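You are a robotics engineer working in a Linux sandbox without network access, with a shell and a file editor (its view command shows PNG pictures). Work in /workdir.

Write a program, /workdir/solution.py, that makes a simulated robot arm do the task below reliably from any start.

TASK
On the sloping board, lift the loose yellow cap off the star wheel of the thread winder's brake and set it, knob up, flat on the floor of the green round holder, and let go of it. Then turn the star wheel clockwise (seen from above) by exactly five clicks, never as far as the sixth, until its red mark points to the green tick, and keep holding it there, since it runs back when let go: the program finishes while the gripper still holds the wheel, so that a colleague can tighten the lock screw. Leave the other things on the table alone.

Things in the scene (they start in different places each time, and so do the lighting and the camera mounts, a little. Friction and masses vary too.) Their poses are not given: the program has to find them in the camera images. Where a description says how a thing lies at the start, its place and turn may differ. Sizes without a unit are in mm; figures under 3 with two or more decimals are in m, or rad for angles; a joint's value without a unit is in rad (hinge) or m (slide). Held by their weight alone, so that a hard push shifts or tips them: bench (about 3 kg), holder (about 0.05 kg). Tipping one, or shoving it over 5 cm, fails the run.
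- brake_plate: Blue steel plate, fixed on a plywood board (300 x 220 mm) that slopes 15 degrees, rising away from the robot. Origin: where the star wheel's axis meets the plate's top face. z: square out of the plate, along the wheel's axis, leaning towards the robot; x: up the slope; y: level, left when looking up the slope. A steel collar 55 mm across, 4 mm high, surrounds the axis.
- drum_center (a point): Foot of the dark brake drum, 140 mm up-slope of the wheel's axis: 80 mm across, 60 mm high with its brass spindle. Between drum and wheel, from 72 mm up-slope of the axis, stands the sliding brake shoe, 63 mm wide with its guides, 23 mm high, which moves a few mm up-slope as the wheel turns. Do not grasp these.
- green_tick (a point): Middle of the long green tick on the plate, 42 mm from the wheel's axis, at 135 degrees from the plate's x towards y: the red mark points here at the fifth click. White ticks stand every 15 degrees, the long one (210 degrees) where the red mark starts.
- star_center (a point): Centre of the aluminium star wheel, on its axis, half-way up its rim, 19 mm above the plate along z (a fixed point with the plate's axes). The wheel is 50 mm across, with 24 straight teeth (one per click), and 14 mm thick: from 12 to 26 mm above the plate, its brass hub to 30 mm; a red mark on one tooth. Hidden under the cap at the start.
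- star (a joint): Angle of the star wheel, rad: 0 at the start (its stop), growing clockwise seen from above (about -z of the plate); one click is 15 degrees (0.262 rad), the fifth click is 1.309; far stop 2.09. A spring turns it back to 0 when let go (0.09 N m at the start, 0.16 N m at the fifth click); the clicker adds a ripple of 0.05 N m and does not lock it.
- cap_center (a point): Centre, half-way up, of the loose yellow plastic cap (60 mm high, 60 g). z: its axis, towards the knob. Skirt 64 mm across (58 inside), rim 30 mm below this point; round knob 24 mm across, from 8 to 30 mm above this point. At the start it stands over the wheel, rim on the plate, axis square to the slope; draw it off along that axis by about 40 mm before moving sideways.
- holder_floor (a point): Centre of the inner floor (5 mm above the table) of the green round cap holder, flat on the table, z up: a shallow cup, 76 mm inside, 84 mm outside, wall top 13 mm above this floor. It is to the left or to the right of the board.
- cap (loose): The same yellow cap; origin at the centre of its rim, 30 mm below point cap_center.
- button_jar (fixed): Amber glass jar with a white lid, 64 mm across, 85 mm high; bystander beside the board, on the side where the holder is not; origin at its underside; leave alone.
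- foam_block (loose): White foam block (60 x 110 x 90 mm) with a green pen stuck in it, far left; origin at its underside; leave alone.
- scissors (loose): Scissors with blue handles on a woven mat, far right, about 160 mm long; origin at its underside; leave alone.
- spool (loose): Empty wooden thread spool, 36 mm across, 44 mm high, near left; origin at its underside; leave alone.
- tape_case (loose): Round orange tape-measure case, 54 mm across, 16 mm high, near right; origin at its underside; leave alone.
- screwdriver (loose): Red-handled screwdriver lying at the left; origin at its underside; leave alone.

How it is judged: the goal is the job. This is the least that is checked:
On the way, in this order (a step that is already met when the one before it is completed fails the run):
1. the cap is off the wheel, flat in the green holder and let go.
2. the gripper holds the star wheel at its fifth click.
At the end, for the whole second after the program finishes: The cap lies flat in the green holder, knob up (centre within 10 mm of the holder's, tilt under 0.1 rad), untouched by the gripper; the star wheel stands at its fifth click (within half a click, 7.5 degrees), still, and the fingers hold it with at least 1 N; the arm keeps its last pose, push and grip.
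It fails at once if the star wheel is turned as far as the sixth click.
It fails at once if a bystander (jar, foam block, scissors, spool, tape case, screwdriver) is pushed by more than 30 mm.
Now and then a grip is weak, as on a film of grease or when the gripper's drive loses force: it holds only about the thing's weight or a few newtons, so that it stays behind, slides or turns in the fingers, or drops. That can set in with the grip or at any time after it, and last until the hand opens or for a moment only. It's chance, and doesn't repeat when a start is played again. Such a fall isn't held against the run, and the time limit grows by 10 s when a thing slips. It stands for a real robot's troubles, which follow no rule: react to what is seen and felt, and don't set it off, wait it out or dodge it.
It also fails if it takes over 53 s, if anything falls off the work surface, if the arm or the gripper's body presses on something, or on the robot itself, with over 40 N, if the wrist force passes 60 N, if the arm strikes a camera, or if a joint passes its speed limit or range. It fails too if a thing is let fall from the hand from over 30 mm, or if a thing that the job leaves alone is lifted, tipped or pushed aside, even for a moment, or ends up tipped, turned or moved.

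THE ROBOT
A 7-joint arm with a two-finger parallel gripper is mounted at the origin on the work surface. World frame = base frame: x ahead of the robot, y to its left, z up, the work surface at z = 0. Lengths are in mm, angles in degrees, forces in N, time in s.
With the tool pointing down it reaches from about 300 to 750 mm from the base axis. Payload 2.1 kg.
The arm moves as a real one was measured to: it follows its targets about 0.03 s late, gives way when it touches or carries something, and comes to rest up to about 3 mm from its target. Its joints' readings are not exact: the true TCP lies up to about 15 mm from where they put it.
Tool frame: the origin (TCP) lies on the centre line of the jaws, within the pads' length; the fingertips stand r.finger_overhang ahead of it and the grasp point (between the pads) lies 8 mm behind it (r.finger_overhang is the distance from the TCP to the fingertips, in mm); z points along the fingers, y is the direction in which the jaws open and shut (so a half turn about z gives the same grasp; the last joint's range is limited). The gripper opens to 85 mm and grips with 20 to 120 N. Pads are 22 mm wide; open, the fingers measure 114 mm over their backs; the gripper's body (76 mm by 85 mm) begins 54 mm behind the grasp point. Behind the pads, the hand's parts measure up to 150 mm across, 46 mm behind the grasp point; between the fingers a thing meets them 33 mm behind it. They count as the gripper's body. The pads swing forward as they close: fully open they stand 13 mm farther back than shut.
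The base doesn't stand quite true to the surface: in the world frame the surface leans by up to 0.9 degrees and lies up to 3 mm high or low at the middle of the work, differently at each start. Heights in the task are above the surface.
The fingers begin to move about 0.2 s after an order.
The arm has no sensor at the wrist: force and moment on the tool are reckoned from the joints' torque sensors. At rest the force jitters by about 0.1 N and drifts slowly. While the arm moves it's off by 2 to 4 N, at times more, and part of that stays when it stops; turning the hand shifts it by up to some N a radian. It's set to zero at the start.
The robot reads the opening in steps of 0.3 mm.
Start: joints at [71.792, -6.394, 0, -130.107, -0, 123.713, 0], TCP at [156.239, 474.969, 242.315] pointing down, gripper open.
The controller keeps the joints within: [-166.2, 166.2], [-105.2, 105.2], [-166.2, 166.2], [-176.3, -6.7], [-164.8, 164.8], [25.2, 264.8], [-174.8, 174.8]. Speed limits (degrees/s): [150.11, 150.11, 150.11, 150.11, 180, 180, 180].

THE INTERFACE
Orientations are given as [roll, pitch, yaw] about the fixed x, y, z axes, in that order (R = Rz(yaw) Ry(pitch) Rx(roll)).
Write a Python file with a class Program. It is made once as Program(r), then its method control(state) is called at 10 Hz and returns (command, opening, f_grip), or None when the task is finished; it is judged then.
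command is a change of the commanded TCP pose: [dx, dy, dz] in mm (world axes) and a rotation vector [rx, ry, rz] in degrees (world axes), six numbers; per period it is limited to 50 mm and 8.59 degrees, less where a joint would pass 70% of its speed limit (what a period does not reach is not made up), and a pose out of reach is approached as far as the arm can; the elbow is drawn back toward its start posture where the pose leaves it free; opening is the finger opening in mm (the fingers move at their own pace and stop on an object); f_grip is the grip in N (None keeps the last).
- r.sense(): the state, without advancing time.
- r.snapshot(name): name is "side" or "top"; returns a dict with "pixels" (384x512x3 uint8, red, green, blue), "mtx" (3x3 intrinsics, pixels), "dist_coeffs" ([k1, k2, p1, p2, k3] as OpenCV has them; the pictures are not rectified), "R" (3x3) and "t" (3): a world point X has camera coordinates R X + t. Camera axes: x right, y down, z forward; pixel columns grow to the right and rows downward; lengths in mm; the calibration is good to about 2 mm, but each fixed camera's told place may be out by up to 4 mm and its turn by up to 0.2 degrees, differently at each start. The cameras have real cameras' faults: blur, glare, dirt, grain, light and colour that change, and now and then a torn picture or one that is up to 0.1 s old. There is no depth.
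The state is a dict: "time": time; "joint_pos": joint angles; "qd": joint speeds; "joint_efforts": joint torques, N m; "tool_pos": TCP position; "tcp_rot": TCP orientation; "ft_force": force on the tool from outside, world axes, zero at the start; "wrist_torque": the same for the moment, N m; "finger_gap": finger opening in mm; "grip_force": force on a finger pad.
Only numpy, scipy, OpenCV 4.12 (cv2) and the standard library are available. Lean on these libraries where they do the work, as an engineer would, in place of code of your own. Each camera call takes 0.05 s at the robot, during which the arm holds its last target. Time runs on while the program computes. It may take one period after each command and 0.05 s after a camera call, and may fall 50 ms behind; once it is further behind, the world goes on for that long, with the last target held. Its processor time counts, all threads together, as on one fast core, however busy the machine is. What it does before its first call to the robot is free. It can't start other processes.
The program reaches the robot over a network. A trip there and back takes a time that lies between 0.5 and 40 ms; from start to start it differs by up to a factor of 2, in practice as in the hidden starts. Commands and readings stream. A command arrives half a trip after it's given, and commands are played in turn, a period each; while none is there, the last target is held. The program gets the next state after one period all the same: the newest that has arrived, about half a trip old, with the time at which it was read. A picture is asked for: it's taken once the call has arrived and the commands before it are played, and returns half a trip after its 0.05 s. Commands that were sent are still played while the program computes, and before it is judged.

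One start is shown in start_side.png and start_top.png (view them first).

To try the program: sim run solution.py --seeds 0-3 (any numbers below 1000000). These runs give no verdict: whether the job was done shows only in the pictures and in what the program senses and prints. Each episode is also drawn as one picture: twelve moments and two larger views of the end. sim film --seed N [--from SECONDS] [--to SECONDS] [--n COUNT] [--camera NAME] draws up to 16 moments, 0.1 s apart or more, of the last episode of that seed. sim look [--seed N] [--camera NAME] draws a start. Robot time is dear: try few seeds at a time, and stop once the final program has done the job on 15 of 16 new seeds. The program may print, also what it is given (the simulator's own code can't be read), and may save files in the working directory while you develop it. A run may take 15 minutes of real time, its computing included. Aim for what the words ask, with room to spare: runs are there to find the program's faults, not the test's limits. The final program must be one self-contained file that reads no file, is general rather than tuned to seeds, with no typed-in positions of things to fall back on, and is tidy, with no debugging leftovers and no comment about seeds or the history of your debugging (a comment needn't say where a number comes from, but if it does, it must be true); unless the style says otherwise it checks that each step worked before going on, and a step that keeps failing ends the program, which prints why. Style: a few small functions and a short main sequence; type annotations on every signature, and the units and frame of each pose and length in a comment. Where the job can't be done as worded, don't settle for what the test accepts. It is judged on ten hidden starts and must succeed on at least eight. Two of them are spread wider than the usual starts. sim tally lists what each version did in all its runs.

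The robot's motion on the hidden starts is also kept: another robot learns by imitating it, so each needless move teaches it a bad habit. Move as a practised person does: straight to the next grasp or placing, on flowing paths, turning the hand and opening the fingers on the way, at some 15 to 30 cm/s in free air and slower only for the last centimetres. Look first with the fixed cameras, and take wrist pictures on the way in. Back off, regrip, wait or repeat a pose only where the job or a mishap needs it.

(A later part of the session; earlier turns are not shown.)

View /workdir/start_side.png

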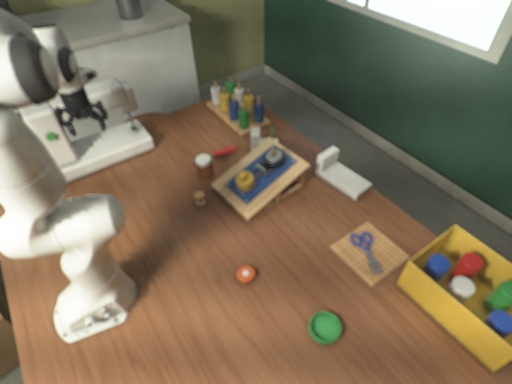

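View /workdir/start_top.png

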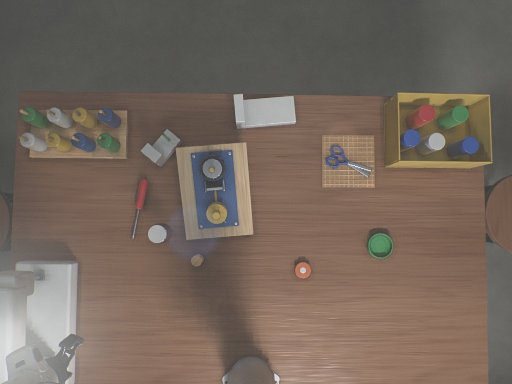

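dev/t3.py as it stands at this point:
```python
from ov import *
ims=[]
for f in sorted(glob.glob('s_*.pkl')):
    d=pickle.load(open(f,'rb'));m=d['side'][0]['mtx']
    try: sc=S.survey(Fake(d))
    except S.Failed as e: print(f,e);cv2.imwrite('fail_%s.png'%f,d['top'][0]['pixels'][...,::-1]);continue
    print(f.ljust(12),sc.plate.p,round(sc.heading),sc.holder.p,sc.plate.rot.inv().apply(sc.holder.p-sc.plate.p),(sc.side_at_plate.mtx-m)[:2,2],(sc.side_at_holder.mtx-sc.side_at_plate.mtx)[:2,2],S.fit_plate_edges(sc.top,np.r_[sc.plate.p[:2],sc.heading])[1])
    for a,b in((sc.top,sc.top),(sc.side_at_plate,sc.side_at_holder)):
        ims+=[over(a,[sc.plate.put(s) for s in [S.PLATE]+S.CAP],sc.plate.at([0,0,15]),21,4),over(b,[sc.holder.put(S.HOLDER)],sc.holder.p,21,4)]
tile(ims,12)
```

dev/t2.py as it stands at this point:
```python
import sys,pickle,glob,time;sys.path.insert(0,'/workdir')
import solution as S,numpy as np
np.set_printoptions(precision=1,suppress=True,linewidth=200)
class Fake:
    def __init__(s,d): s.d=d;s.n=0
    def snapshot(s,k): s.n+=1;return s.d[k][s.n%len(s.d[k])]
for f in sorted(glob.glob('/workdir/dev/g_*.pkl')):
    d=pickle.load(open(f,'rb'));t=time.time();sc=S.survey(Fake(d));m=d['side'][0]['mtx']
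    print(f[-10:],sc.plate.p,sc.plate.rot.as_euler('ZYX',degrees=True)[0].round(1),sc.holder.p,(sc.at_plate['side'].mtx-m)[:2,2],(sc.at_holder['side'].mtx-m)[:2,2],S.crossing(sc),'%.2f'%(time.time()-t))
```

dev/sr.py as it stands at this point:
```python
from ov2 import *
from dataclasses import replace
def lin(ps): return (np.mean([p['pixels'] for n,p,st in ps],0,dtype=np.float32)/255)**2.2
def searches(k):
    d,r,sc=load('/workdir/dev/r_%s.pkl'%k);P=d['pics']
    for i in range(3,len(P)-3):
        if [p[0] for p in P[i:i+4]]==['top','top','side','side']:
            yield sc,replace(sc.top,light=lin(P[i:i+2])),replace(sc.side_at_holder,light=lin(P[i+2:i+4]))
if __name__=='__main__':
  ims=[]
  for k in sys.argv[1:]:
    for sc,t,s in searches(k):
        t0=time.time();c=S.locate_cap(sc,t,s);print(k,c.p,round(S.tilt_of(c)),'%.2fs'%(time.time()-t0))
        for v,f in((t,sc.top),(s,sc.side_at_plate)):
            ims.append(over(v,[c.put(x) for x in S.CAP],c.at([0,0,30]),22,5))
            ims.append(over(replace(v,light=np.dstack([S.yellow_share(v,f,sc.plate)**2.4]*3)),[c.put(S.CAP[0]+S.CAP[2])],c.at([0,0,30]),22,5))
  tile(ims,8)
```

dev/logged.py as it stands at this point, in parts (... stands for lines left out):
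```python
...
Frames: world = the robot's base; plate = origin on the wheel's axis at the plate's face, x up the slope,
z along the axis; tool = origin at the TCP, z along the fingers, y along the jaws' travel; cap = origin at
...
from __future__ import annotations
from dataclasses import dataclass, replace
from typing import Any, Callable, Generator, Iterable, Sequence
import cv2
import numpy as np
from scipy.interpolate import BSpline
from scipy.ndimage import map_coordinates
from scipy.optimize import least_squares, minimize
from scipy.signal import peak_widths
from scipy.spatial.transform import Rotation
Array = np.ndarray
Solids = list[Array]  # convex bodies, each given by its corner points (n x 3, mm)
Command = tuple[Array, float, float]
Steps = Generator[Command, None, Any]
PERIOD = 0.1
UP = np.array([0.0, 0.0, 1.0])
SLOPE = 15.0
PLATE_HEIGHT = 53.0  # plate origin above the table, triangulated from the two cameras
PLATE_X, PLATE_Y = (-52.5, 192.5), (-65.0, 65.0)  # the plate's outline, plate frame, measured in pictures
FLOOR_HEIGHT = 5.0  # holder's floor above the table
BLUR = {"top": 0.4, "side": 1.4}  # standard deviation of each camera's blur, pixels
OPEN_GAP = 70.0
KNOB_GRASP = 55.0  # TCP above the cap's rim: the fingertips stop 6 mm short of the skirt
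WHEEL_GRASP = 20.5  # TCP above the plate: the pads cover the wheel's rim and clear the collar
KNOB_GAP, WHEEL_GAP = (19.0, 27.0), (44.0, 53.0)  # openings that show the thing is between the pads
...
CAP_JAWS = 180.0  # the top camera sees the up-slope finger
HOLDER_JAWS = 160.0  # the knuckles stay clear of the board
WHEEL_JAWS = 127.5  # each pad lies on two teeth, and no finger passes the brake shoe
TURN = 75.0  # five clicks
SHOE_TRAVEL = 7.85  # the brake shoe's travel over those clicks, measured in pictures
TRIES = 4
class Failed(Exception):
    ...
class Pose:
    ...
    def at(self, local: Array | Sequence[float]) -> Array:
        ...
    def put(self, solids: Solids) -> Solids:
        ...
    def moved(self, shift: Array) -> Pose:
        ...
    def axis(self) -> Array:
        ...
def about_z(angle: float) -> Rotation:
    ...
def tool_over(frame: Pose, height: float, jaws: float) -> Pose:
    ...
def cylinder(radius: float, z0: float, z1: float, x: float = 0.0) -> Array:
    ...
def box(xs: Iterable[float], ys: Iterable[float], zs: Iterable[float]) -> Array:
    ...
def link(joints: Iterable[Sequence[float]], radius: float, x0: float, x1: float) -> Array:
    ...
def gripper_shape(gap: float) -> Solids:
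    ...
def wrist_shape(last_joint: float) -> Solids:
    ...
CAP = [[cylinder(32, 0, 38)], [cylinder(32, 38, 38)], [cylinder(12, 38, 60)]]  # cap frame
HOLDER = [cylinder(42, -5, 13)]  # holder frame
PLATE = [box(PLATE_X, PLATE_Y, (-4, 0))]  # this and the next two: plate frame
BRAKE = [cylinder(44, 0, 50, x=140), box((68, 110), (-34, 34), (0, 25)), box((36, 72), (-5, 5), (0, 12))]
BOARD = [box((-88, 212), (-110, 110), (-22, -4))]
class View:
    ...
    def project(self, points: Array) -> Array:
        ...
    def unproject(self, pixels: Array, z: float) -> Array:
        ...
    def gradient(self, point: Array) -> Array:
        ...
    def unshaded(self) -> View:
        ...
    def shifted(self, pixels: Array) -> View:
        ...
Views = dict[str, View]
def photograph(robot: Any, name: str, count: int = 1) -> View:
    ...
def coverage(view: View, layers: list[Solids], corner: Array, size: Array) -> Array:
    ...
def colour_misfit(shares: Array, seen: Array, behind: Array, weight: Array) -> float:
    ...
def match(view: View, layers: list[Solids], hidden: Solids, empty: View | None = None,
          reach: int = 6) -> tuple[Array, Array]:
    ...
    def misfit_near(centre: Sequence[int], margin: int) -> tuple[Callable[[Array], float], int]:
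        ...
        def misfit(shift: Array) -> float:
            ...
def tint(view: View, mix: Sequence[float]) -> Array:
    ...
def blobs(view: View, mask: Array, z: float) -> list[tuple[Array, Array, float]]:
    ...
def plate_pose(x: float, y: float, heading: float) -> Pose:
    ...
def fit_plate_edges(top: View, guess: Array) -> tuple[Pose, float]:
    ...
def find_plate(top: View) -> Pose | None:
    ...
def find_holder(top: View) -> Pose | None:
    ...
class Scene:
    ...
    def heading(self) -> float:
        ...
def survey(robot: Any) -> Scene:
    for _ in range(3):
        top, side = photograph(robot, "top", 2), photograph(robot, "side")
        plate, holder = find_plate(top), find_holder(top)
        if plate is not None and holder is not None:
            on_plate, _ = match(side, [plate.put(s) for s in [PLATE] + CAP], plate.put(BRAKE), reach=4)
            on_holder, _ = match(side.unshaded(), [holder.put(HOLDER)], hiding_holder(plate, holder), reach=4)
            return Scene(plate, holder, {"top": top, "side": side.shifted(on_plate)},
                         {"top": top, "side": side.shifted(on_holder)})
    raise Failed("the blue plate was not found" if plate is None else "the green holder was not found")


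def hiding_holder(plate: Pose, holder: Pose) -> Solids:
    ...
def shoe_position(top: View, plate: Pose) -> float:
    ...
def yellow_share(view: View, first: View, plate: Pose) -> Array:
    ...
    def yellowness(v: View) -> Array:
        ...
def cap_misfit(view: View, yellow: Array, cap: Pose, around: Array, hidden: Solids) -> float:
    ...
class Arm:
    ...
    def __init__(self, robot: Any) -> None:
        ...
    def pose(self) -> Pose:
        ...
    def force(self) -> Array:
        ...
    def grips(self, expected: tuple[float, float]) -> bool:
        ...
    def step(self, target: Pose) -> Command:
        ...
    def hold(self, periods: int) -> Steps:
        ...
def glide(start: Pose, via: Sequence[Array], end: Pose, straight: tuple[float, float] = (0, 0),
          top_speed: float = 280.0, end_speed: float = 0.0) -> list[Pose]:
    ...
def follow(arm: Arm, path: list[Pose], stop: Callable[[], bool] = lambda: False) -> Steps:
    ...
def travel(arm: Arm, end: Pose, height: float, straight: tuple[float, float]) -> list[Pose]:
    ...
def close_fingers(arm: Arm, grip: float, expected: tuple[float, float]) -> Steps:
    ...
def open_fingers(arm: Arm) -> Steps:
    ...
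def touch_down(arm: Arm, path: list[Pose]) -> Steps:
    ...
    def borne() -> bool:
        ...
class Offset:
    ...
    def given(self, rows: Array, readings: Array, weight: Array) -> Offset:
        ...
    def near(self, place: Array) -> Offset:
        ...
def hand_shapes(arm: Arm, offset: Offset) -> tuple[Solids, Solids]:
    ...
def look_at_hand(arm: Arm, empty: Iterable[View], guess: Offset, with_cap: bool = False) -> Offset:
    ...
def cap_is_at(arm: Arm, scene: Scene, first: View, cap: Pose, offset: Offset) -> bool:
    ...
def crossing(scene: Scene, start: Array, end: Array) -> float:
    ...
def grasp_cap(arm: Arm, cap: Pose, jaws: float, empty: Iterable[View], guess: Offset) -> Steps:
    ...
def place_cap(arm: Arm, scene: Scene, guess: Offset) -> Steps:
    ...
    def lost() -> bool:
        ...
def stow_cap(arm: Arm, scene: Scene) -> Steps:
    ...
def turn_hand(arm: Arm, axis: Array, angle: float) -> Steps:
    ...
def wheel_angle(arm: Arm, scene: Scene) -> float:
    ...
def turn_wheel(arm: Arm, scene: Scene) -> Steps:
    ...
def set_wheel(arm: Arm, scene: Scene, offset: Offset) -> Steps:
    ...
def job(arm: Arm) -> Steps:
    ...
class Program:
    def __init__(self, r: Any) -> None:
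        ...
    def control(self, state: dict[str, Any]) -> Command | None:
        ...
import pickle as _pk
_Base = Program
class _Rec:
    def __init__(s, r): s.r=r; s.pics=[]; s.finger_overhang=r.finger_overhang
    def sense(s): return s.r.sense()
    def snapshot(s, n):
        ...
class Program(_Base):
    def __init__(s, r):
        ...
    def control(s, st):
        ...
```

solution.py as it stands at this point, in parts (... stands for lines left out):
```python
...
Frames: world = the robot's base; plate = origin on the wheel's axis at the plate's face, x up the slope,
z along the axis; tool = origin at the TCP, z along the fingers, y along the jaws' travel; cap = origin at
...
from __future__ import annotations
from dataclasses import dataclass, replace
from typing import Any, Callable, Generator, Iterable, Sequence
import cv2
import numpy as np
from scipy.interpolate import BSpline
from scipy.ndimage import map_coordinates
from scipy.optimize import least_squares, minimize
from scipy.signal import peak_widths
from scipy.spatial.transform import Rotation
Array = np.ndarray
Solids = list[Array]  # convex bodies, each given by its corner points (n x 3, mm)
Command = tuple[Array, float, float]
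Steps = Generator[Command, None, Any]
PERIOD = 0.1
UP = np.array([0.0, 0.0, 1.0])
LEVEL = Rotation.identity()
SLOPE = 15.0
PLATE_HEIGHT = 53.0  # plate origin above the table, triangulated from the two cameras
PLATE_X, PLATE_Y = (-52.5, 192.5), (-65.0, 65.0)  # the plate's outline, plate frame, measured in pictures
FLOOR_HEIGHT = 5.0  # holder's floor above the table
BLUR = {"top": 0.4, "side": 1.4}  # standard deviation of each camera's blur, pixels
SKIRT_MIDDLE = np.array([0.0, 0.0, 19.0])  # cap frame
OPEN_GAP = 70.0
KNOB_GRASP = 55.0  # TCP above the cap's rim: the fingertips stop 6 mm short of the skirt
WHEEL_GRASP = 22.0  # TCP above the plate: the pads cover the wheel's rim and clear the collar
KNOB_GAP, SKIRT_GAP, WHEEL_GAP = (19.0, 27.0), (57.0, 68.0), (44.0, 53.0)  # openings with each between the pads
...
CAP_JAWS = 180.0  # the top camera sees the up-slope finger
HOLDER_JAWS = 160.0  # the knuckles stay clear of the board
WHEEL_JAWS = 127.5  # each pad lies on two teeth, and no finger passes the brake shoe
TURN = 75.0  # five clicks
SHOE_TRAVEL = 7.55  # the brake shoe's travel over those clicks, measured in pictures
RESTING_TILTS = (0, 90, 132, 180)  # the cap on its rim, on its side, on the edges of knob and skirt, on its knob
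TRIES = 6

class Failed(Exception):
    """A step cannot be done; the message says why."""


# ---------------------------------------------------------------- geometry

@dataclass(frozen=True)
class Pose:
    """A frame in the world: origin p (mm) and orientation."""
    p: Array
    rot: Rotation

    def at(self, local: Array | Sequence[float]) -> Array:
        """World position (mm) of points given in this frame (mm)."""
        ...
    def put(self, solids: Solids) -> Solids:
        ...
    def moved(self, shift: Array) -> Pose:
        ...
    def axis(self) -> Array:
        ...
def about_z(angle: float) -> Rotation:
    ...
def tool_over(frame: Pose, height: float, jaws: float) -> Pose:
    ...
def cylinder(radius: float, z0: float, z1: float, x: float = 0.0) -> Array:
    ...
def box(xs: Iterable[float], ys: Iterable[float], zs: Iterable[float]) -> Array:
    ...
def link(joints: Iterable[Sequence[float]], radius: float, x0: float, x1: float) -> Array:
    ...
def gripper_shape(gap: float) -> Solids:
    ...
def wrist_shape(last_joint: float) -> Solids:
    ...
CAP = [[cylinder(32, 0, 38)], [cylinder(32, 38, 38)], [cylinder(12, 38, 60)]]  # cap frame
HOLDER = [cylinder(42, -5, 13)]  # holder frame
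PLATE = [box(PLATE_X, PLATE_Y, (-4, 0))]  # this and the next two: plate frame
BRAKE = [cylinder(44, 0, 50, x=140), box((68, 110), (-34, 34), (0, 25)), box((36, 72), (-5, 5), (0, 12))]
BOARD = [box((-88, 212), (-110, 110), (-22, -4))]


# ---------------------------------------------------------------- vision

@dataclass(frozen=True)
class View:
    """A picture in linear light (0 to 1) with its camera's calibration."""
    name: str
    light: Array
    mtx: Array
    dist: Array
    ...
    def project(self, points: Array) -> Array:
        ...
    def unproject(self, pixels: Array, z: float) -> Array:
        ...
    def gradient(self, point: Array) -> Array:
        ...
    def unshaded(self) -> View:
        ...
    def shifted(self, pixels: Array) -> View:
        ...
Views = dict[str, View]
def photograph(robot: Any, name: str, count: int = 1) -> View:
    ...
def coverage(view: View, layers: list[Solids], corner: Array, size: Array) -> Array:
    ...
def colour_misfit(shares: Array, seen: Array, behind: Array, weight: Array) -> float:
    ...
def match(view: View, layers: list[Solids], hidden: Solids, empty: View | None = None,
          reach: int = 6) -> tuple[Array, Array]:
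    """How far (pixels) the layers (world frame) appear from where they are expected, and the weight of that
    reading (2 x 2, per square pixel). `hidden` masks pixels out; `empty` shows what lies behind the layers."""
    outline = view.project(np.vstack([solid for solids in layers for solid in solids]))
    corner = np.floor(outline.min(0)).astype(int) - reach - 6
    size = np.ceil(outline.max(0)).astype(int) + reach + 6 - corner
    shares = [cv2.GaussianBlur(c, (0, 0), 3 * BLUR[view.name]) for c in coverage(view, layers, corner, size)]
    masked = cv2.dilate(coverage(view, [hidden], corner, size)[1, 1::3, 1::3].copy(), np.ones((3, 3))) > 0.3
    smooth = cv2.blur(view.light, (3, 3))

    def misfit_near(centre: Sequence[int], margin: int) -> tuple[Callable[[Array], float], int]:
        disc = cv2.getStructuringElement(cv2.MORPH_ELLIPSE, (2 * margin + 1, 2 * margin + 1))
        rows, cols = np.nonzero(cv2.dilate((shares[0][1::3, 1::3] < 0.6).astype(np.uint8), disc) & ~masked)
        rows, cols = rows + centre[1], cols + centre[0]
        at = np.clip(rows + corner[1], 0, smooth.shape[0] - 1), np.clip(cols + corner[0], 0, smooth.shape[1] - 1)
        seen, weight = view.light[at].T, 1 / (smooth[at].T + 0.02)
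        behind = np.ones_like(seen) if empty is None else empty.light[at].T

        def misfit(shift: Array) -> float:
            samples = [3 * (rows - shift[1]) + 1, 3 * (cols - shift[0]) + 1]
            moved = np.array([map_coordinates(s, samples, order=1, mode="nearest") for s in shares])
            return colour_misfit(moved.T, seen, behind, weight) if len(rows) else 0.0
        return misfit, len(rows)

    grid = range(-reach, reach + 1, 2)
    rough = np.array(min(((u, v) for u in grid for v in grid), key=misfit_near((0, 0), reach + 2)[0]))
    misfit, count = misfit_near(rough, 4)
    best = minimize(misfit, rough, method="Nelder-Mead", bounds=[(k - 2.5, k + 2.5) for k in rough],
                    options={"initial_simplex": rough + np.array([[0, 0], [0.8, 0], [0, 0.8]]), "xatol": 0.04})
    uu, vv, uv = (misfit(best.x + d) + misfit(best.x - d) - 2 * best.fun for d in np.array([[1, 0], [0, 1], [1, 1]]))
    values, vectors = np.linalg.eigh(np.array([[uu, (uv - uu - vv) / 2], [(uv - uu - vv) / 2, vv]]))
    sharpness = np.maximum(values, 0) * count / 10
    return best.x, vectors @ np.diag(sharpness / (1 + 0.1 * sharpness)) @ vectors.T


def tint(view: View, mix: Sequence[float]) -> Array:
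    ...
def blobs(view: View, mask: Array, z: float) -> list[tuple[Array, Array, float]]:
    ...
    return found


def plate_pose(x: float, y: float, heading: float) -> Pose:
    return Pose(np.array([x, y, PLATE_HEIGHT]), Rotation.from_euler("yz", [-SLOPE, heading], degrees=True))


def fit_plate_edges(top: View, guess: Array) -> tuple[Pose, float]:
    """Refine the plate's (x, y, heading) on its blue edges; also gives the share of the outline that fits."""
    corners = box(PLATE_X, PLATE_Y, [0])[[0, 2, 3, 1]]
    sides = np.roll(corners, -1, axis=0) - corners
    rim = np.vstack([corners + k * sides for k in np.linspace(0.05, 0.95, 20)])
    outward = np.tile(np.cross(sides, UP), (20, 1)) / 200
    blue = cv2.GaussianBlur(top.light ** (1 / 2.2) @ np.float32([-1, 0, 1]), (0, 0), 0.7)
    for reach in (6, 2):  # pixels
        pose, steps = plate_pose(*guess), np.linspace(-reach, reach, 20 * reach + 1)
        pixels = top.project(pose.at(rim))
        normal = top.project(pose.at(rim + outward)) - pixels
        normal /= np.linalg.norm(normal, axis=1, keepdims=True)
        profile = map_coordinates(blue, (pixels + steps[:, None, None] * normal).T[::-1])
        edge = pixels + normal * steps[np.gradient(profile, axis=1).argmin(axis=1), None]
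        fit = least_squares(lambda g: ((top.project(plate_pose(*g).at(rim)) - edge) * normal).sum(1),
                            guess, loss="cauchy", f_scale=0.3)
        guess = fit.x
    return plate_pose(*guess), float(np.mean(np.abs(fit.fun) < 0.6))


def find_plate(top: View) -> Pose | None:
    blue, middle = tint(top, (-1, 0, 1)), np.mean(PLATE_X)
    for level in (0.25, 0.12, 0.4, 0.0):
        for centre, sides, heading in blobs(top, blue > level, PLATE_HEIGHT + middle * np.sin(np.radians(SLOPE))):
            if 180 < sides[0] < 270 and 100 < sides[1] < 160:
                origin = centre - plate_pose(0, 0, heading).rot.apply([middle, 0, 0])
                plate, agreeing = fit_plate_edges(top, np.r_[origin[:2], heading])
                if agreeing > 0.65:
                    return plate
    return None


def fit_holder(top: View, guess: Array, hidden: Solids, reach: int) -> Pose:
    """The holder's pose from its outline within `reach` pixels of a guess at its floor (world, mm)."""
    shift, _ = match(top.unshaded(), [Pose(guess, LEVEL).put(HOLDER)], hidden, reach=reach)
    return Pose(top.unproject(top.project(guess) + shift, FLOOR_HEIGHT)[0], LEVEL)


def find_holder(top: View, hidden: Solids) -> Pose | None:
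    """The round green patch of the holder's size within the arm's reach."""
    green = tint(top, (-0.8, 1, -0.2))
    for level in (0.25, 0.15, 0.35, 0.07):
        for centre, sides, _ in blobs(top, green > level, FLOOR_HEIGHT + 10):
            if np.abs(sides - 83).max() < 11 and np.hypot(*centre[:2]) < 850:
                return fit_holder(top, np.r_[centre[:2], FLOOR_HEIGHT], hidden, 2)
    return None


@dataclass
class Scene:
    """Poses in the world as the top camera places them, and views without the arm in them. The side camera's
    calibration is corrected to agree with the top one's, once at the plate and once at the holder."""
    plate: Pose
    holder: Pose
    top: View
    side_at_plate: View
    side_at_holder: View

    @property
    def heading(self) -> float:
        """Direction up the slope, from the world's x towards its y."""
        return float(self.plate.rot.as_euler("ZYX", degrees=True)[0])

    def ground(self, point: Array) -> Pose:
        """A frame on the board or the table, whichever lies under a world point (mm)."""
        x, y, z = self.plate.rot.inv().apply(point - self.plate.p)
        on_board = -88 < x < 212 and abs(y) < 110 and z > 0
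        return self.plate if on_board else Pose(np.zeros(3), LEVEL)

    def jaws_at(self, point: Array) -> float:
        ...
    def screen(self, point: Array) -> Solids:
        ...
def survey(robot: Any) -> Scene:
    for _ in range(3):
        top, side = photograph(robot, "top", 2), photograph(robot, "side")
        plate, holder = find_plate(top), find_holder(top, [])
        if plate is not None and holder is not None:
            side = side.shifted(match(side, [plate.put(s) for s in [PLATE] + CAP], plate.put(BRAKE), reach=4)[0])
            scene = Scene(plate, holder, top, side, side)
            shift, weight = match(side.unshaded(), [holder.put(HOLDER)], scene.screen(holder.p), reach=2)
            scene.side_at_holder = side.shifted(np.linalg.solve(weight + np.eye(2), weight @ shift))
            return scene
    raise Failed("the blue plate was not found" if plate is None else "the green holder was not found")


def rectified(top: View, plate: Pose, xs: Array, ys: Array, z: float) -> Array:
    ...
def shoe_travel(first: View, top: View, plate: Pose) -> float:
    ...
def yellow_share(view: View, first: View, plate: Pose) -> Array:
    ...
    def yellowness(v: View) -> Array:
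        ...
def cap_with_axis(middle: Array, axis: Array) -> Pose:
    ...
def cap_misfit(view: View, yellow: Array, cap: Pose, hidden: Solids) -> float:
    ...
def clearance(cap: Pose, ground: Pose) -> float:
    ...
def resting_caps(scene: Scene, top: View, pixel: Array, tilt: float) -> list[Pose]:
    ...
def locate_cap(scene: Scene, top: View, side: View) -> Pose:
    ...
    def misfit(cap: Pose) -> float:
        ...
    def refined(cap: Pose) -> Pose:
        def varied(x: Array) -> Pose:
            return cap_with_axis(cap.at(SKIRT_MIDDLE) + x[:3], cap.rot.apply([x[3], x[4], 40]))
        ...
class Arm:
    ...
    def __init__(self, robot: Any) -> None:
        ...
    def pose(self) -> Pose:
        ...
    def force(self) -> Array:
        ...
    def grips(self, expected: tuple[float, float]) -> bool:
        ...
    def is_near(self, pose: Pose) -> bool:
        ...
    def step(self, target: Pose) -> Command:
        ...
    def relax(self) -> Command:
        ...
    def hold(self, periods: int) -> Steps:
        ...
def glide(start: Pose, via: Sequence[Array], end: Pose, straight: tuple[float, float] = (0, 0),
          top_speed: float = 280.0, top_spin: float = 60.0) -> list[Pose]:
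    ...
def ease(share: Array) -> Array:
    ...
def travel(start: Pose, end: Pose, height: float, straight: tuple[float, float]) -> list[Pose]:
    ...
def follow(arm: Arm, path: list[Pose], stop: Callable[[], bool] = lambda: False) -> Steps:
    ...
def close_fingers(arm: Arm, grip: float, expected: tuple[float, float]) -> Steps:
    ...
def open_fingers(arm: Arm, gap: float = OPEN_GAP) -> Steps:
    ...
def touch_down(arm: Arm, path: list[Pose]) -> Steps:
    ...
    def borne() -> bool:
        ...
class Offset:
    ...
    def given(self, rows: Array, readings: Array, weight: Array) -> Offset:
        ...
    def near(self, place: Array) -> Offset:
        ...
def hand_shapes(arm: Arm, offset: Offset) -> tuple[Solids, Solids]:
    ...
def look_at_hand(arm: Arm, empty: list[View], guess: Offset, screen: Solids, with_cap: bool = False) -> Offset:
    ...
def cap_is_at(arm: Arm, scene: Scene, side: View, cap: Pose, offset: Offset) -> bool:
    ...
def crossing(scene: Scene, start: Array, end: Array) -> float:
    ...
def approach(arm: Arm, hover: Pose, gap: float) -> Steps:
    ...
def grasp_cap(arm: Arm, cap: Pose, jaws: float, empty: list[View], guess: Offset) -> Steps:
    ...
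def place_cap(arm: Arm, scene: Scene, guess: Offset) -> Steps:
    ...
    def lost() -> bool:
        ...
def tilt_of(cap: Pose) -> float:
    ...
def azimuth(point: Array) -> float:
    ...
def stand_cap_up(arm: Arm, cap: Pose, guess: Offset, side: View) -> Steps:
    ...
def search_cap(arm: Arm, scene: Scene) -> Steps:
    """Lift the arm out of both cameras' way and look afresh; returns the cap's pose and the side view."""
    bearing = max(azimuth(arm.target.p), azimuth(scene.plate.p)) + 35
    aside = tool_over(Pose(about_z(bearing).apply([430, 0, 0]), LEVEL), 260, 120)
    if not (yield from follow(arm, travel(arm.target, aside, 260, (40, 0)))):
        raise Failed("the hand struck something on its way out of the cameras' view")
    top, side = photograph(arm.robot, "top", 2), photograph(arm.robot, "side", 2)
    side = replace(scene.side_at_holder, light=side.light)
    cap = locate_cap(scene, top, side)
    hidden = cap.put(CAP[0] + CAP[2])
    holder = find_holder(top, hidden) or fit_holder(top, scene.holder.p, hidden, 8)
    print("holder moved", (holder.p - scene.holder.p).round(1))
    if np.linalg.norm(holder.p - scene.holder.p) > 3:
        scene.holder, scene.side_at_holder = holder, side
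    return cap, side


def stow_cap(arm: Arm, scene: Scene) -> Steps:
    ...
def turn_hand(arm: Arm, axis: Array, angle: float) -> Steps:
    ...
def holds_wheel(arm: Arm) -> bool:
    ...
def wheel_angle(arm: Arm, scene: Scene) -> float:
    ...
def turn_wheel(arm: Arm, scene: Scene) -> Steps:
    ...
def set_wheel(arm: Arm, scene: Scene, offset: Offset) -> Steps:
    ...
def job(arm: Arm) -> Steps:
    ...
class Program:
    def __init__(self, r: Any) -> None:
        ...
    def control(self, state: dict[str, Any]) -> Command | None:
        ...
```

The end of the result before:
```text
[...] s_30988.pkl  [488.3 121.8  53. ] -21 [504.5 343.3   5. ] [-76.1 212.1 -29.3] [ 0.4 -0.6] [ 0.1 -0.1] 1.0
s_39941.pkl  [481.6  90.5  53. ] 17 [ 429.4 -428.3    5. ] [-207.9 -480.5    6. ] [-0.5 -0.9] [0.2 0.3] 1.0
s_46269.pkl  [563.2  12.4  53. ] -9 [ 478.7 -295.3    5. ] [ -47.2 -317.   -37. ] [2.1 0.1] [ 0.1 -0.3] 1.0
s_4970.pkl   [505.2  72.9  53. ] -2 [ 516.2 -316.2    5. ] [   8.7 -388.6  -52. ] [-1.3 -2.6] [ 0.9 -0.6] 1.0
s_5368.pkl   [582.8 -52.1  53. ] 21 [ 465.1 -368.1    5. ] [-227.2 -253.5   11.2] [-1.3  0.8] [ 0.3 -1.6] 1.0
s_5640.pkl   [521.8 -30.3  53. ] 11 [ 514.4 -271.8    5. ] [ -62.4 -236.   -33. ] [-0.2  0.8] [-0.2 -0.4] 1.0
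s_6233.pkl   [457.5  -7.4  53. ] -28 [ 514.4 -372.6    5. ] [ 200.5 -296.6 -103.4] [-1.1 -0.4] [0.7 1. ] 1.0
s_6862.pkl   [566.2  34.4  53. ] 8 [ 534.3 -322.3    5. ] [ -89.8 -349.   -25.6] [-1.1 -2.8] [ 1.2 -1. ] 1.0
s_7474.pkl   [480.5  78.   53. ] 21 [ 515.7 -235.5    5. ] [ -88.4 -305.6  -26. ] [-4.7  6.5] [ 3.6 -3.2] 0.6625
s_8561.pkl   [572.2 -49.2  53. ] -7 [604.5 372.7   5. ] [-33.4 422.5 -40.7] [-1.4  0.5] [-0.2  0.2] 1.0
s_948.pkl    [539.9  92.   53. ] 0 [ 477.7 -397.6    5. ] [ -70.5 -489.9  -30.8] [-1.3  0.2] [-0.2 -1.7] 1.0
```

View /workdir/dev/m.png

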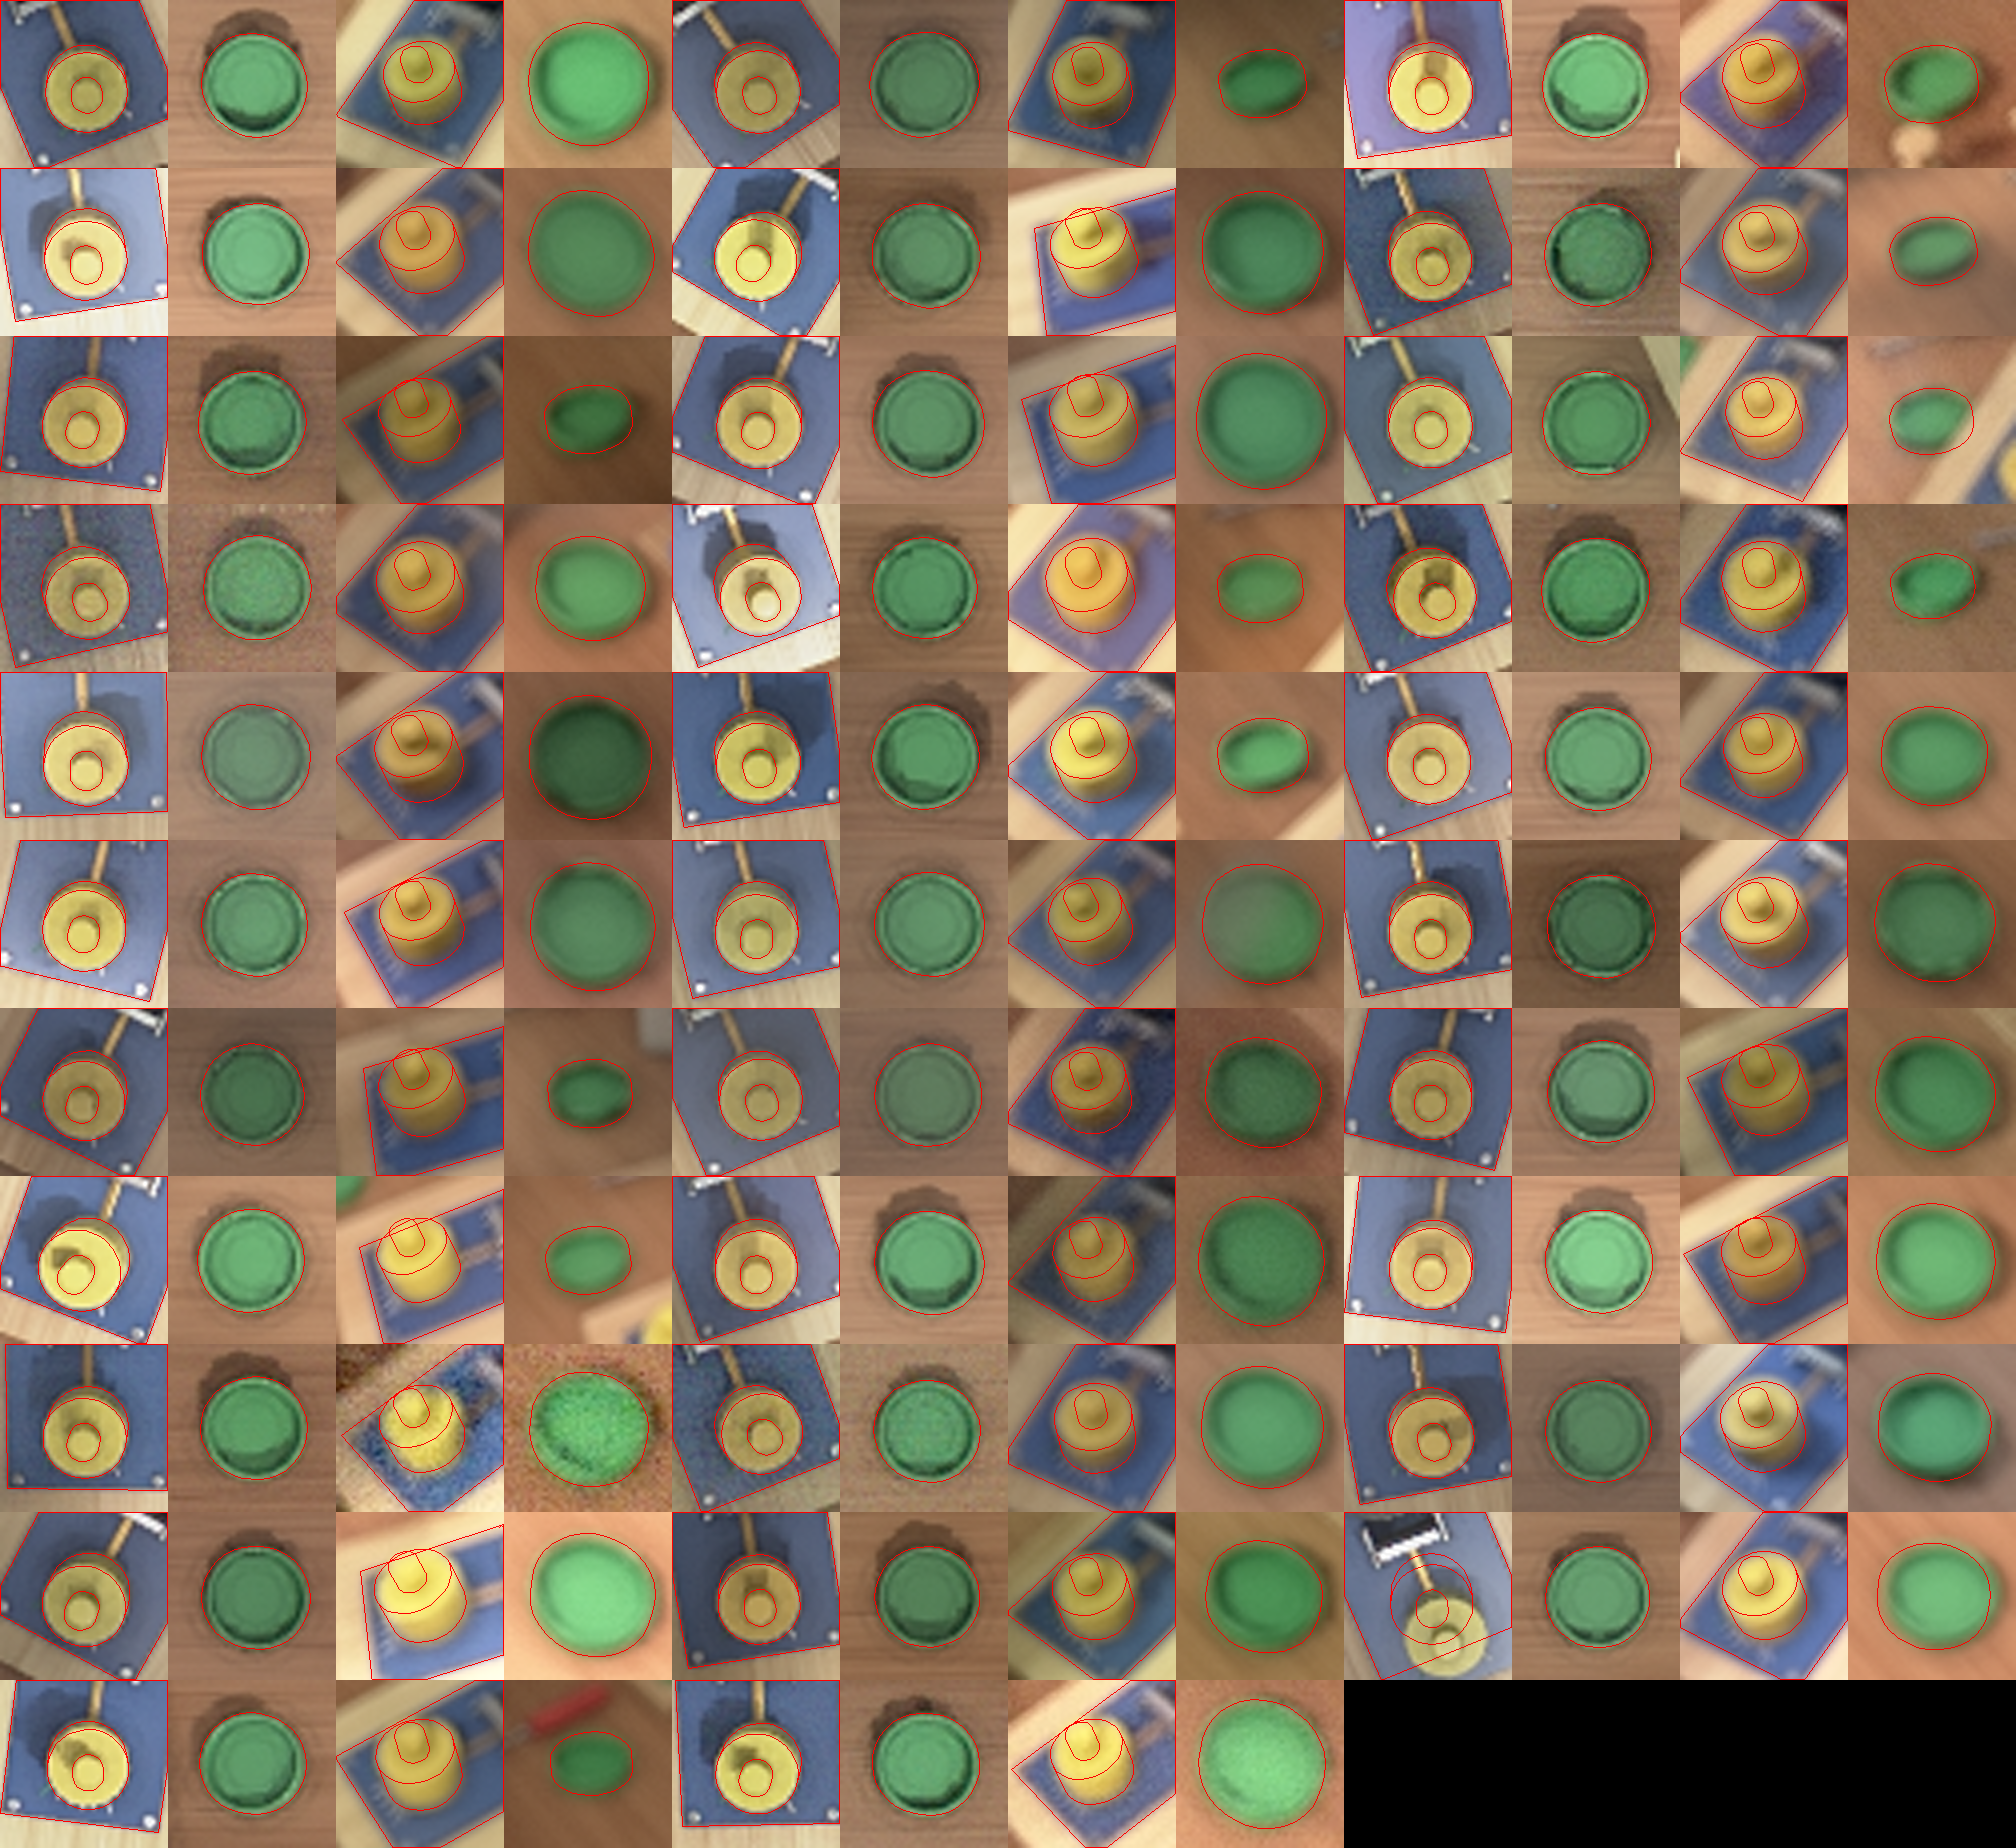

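```bash
cd /workdir; python3 - <<'E'
s=open('solution.py').read()
def rep(a,b):
    global s
    assert a in s,a
    s=s.replace(a,b)
def between(a,b,new):
    global s
    i=s.index(a);j=s.index(b,i);s=s[:i]+new+s[j:]
rep('''on its blue edges; also gives the share of the outline that fits."""''','''on its blue edges; also gives the share of each side that fits."""''')
rep("-> tuple[Pose, float]:","-> tuple[Pose, Array]:")
rep("float(np.mean(np.abs(fit.fun) < 0.6))","(np.abs(fit.fun) < 0.5).reshape(-1, 4).mean(axis=0)")
between("def find_plate","@dataclass\nclass Scene",'''def find_plate(top: View) -> Pose | None:
    """The best fit to a blue patch of about the plate's size; haze may have cut either end off the patch."""
    blue, middle, fits = tint(top, (-1, 0, 1)), np.mean(PLATE_X), []
    for level in (0.2, 0.08, 0.35, -0.02):
        for centre, sides, heading in blobs(top, blue > level, PLATE_HEIGHT + middle * np.sin(np.radians(SLOPE))):
            if not (140 < sides[0] < 300 and 90 < sides[1] < 170):
                continue
            short = np.ptp(PLATE_X) - sides[0] / np.cos(np.radians(SLOPE))
            for slide in (0, short / 2, -short / 2):
                origin = centre - plate_pose(0, 0, heading).rot.apply([middle + slide, 0, 0])
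                plate, agreeing = fit_plate_edges(top, np.r_[origin[:2], heading])
                if agreeing.min() > 0.9:
                    return plate
                fits.append((agreeing.mean(), plate))
    agreeing, plate = max(fits, key=lambda fit: fit[0], default=(0, None))
    return plate if agreeing > 0.75 else None


def find_holder(top: View) -> Pose | None:
    """The round green patch of the holder's size within the arm's reach."""
    green = tint(top, GREEN)
    for level in (0.25, 0.15, 0.35, 0.07, 0.0):
        for centre, sides, _ in blobs(top, green > level, FLOOR_HEIGHT + 10):
            if np.abs(sides - 83).max() < 11 and np.hypot(*centre[:2]) < 850:
                guess = Pose(np.r_[centre[:2], FLOOR_HEIGHT], LEVEL)
                shift, _ = match(top.unshaded(), [guess.put(HOLDER)], [], reach=2)
                return Pose(top.unproject(top.project(guess.p) + shift, FLOOR_HEIGHT)[0], LEVEL)
    return None


def track_holder(top: View, holder: Pose, cap: Pose) -> Pose:
    """The holder's pose after a mishap, from the circle round its green, which the cap may partly hide."""
    green = tint(top, GREEN)
    cv2.fillConvexPoly(green, cv2.convexHull(top.project(cap.at(cylinder(34, 0, 38))).round().astype(np.int32)), -1)
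    points = top.unproject(np.argwhere(green > 0)[:, ::-1], FLOOR_HEIGHT + 8)[:, :2]
    near = np.linalg.norm(points - holder.p[:2], axis=1) < 90
    tints, points = green[green > 0][near], points[near]
    if len(points) < 30:
        return holder
    centre, radius = cv2.minEnclosingCircle(points[tints > 0.5 * np.percentile(tints, 95)].astype(np.float32))
    return Pose(np.r_[centre, FLOOR_HEIGHT], LEVEL) if 38 < radius < 46 else holder


''')
rep("find_holder(top, [])","find_holder(top)")
rep("BLUR = {","GREEN = (-0.8, 1.0, -0.2)  # mix of red, green and blue that brings out the holder\nBLUR = {")
between("    hidden = cap.put(CAP[0] + CAP[2])",'    print("holder moved"','''    holder = track_holder(top, scene.holder, cap)
''')
rep('''            scene.side_at_holder = side.shifted(np''','''            weight = weight / (1 + (np.linalg.norm(shift) / 1.7) ** 4)  # a big shift is more likely dirt on the lens
            scene.side_at_holder = side.shifted(np''')
open('solution.py','w').write(s)
E
cd dev; python3 t3.py | grep -E "7474|24548|948|not|0\.[0-8] *[01]\.[0-9 ]*\]$"; python3 t2.py | cut -c1-110; python3 - <<'E' | grep -v fits
from sr import *
for k in ('23719','8177','12326','12301'):
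  for sc,t,s in searches(k):
    c=S.locate_cap(sc,t,s);h=S.track_holder(t,sc.holder,c);print(h is sc.holder,h.p-sc.holder.p,c.p-h.p)
for k in ('1013','11161','19045','19479','25962','7010','8339'):
    d,r,sc=load('r_%s.pkl'%k);t=replace(sc.top,light=lin([p for p in d['pics'] if p[0]=='top'][-2:]))
    h=S.track_holder(t,sc.holder,sc.holder);y=S.yellow_share(t,sc.top,sc.plate)
    f=S.minimize(lambda x:S.cap_misfit(t,y,sc.holder.moved(np.r_[x,0]),[]),[0,0],method='Nelder-Mead',options=dict(initial_simplex=3*np.eye(3,2)))
    print(k,h is sc.holder,h.p-sc.holder.p,'cap off centre',f.x,round(f.fun,2))
E
```

```text
s_14524.pkl  [472.5  53.9  53. ] 8 [ 509.9 -436.4    5. ] [ -42.9 -490.7  -38.2] [-0.2  0.2] [-0.1 -1.3] [0.9 1.  0.8 0.8]
s_24548.pkl  [548.2   6.5  53. ] -12 [ 421.9 -374.2    5. ] [ -55.7 -398.6  -34.8] [-1.3 -1.9] [-0.3 -0.6] [1. 1. 1. 1.]
s_7474.pkl   [453.  67.  53.] 21 [ 515.7 -235.5    5. ] [ -59.4 -305.1  -33.8] [-0.1  2.1] [0.8 0.6] [1. 1. 1. 1.]
s_948.pkl    [539.9  92.   53. ] 0 [ 477.7 -397.6    5. ] [ -70.6 -489.9  -30.8] [-1.3  0.2] [-0.2 -1.4] [1. 1. 1. 1.]
False [-8.9  5.7  0. ] [-4.3 -0.3 -3.6]
False [ 0.4 -0.6  0. ] [-133.8  -47.4   44.1]
False [ 1.1 -0.2  0. ] [-145.9  -40.8   55.4]
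False [ 1.1 -0.2  0. ] [-131.2  -48.    43.7]
False [ 1.1 -0.2  0. ] [-129.2  -50.8   27.4]
False [ 1.1 -0.2  0. ] [-122.2  -46.8   -1.9]
False [ 0.8 -1.1  0. ] [-105.3 -128.9   26.9]
False [ 1.  -1.1  0. ] [-101.2 -123.9   -4.1]
False [0.4 1.5 0. ] [-59.2  95.   -4.4]
1013 False [-1.1  2.5  0. ] cap off centre [0.5 0.5] 0.11
11161 False [-1.2  1.1  0. ] cap off centre [-0.4 -0.7] 0.09
19045 False [ 0.3 -1.9  0. ] cap off centre [-0.9  0.5] 0.07
19479 False [1.5 0.2 0. ] cap off centre [1.3 2.8] 0.09
25962 False [-0.9  5.3  0. ] cap off centre [0.5 0.8] 0.07
7010 False [-0.9 -2.3  0. ] cap off centre [-0.3  2.4] 0.05
8339 False [ 1.4 -2.6  0. ] cap off centre [-0.1  1.1] 0.04
Traceback (most recent call last):
  File "/workdir/dev/t2.py", line 9, in <module>
    print(f[-10:],sc.plate.p,sc.plate.rot.as_euler('ZYX',degrees=True)[0].round(1),sc.holder.p,(sc.at_plate['side'].mtx-m)[:2,2],(sc.at_holder['side'].mtx-m)[:2,2],S.crossing(sc),'%.2f'%(time.time()-t))
                                                                                                ^^^^^^^^^^^
AttributeError: 'Scene' object has no attribute 'at_plate'
```

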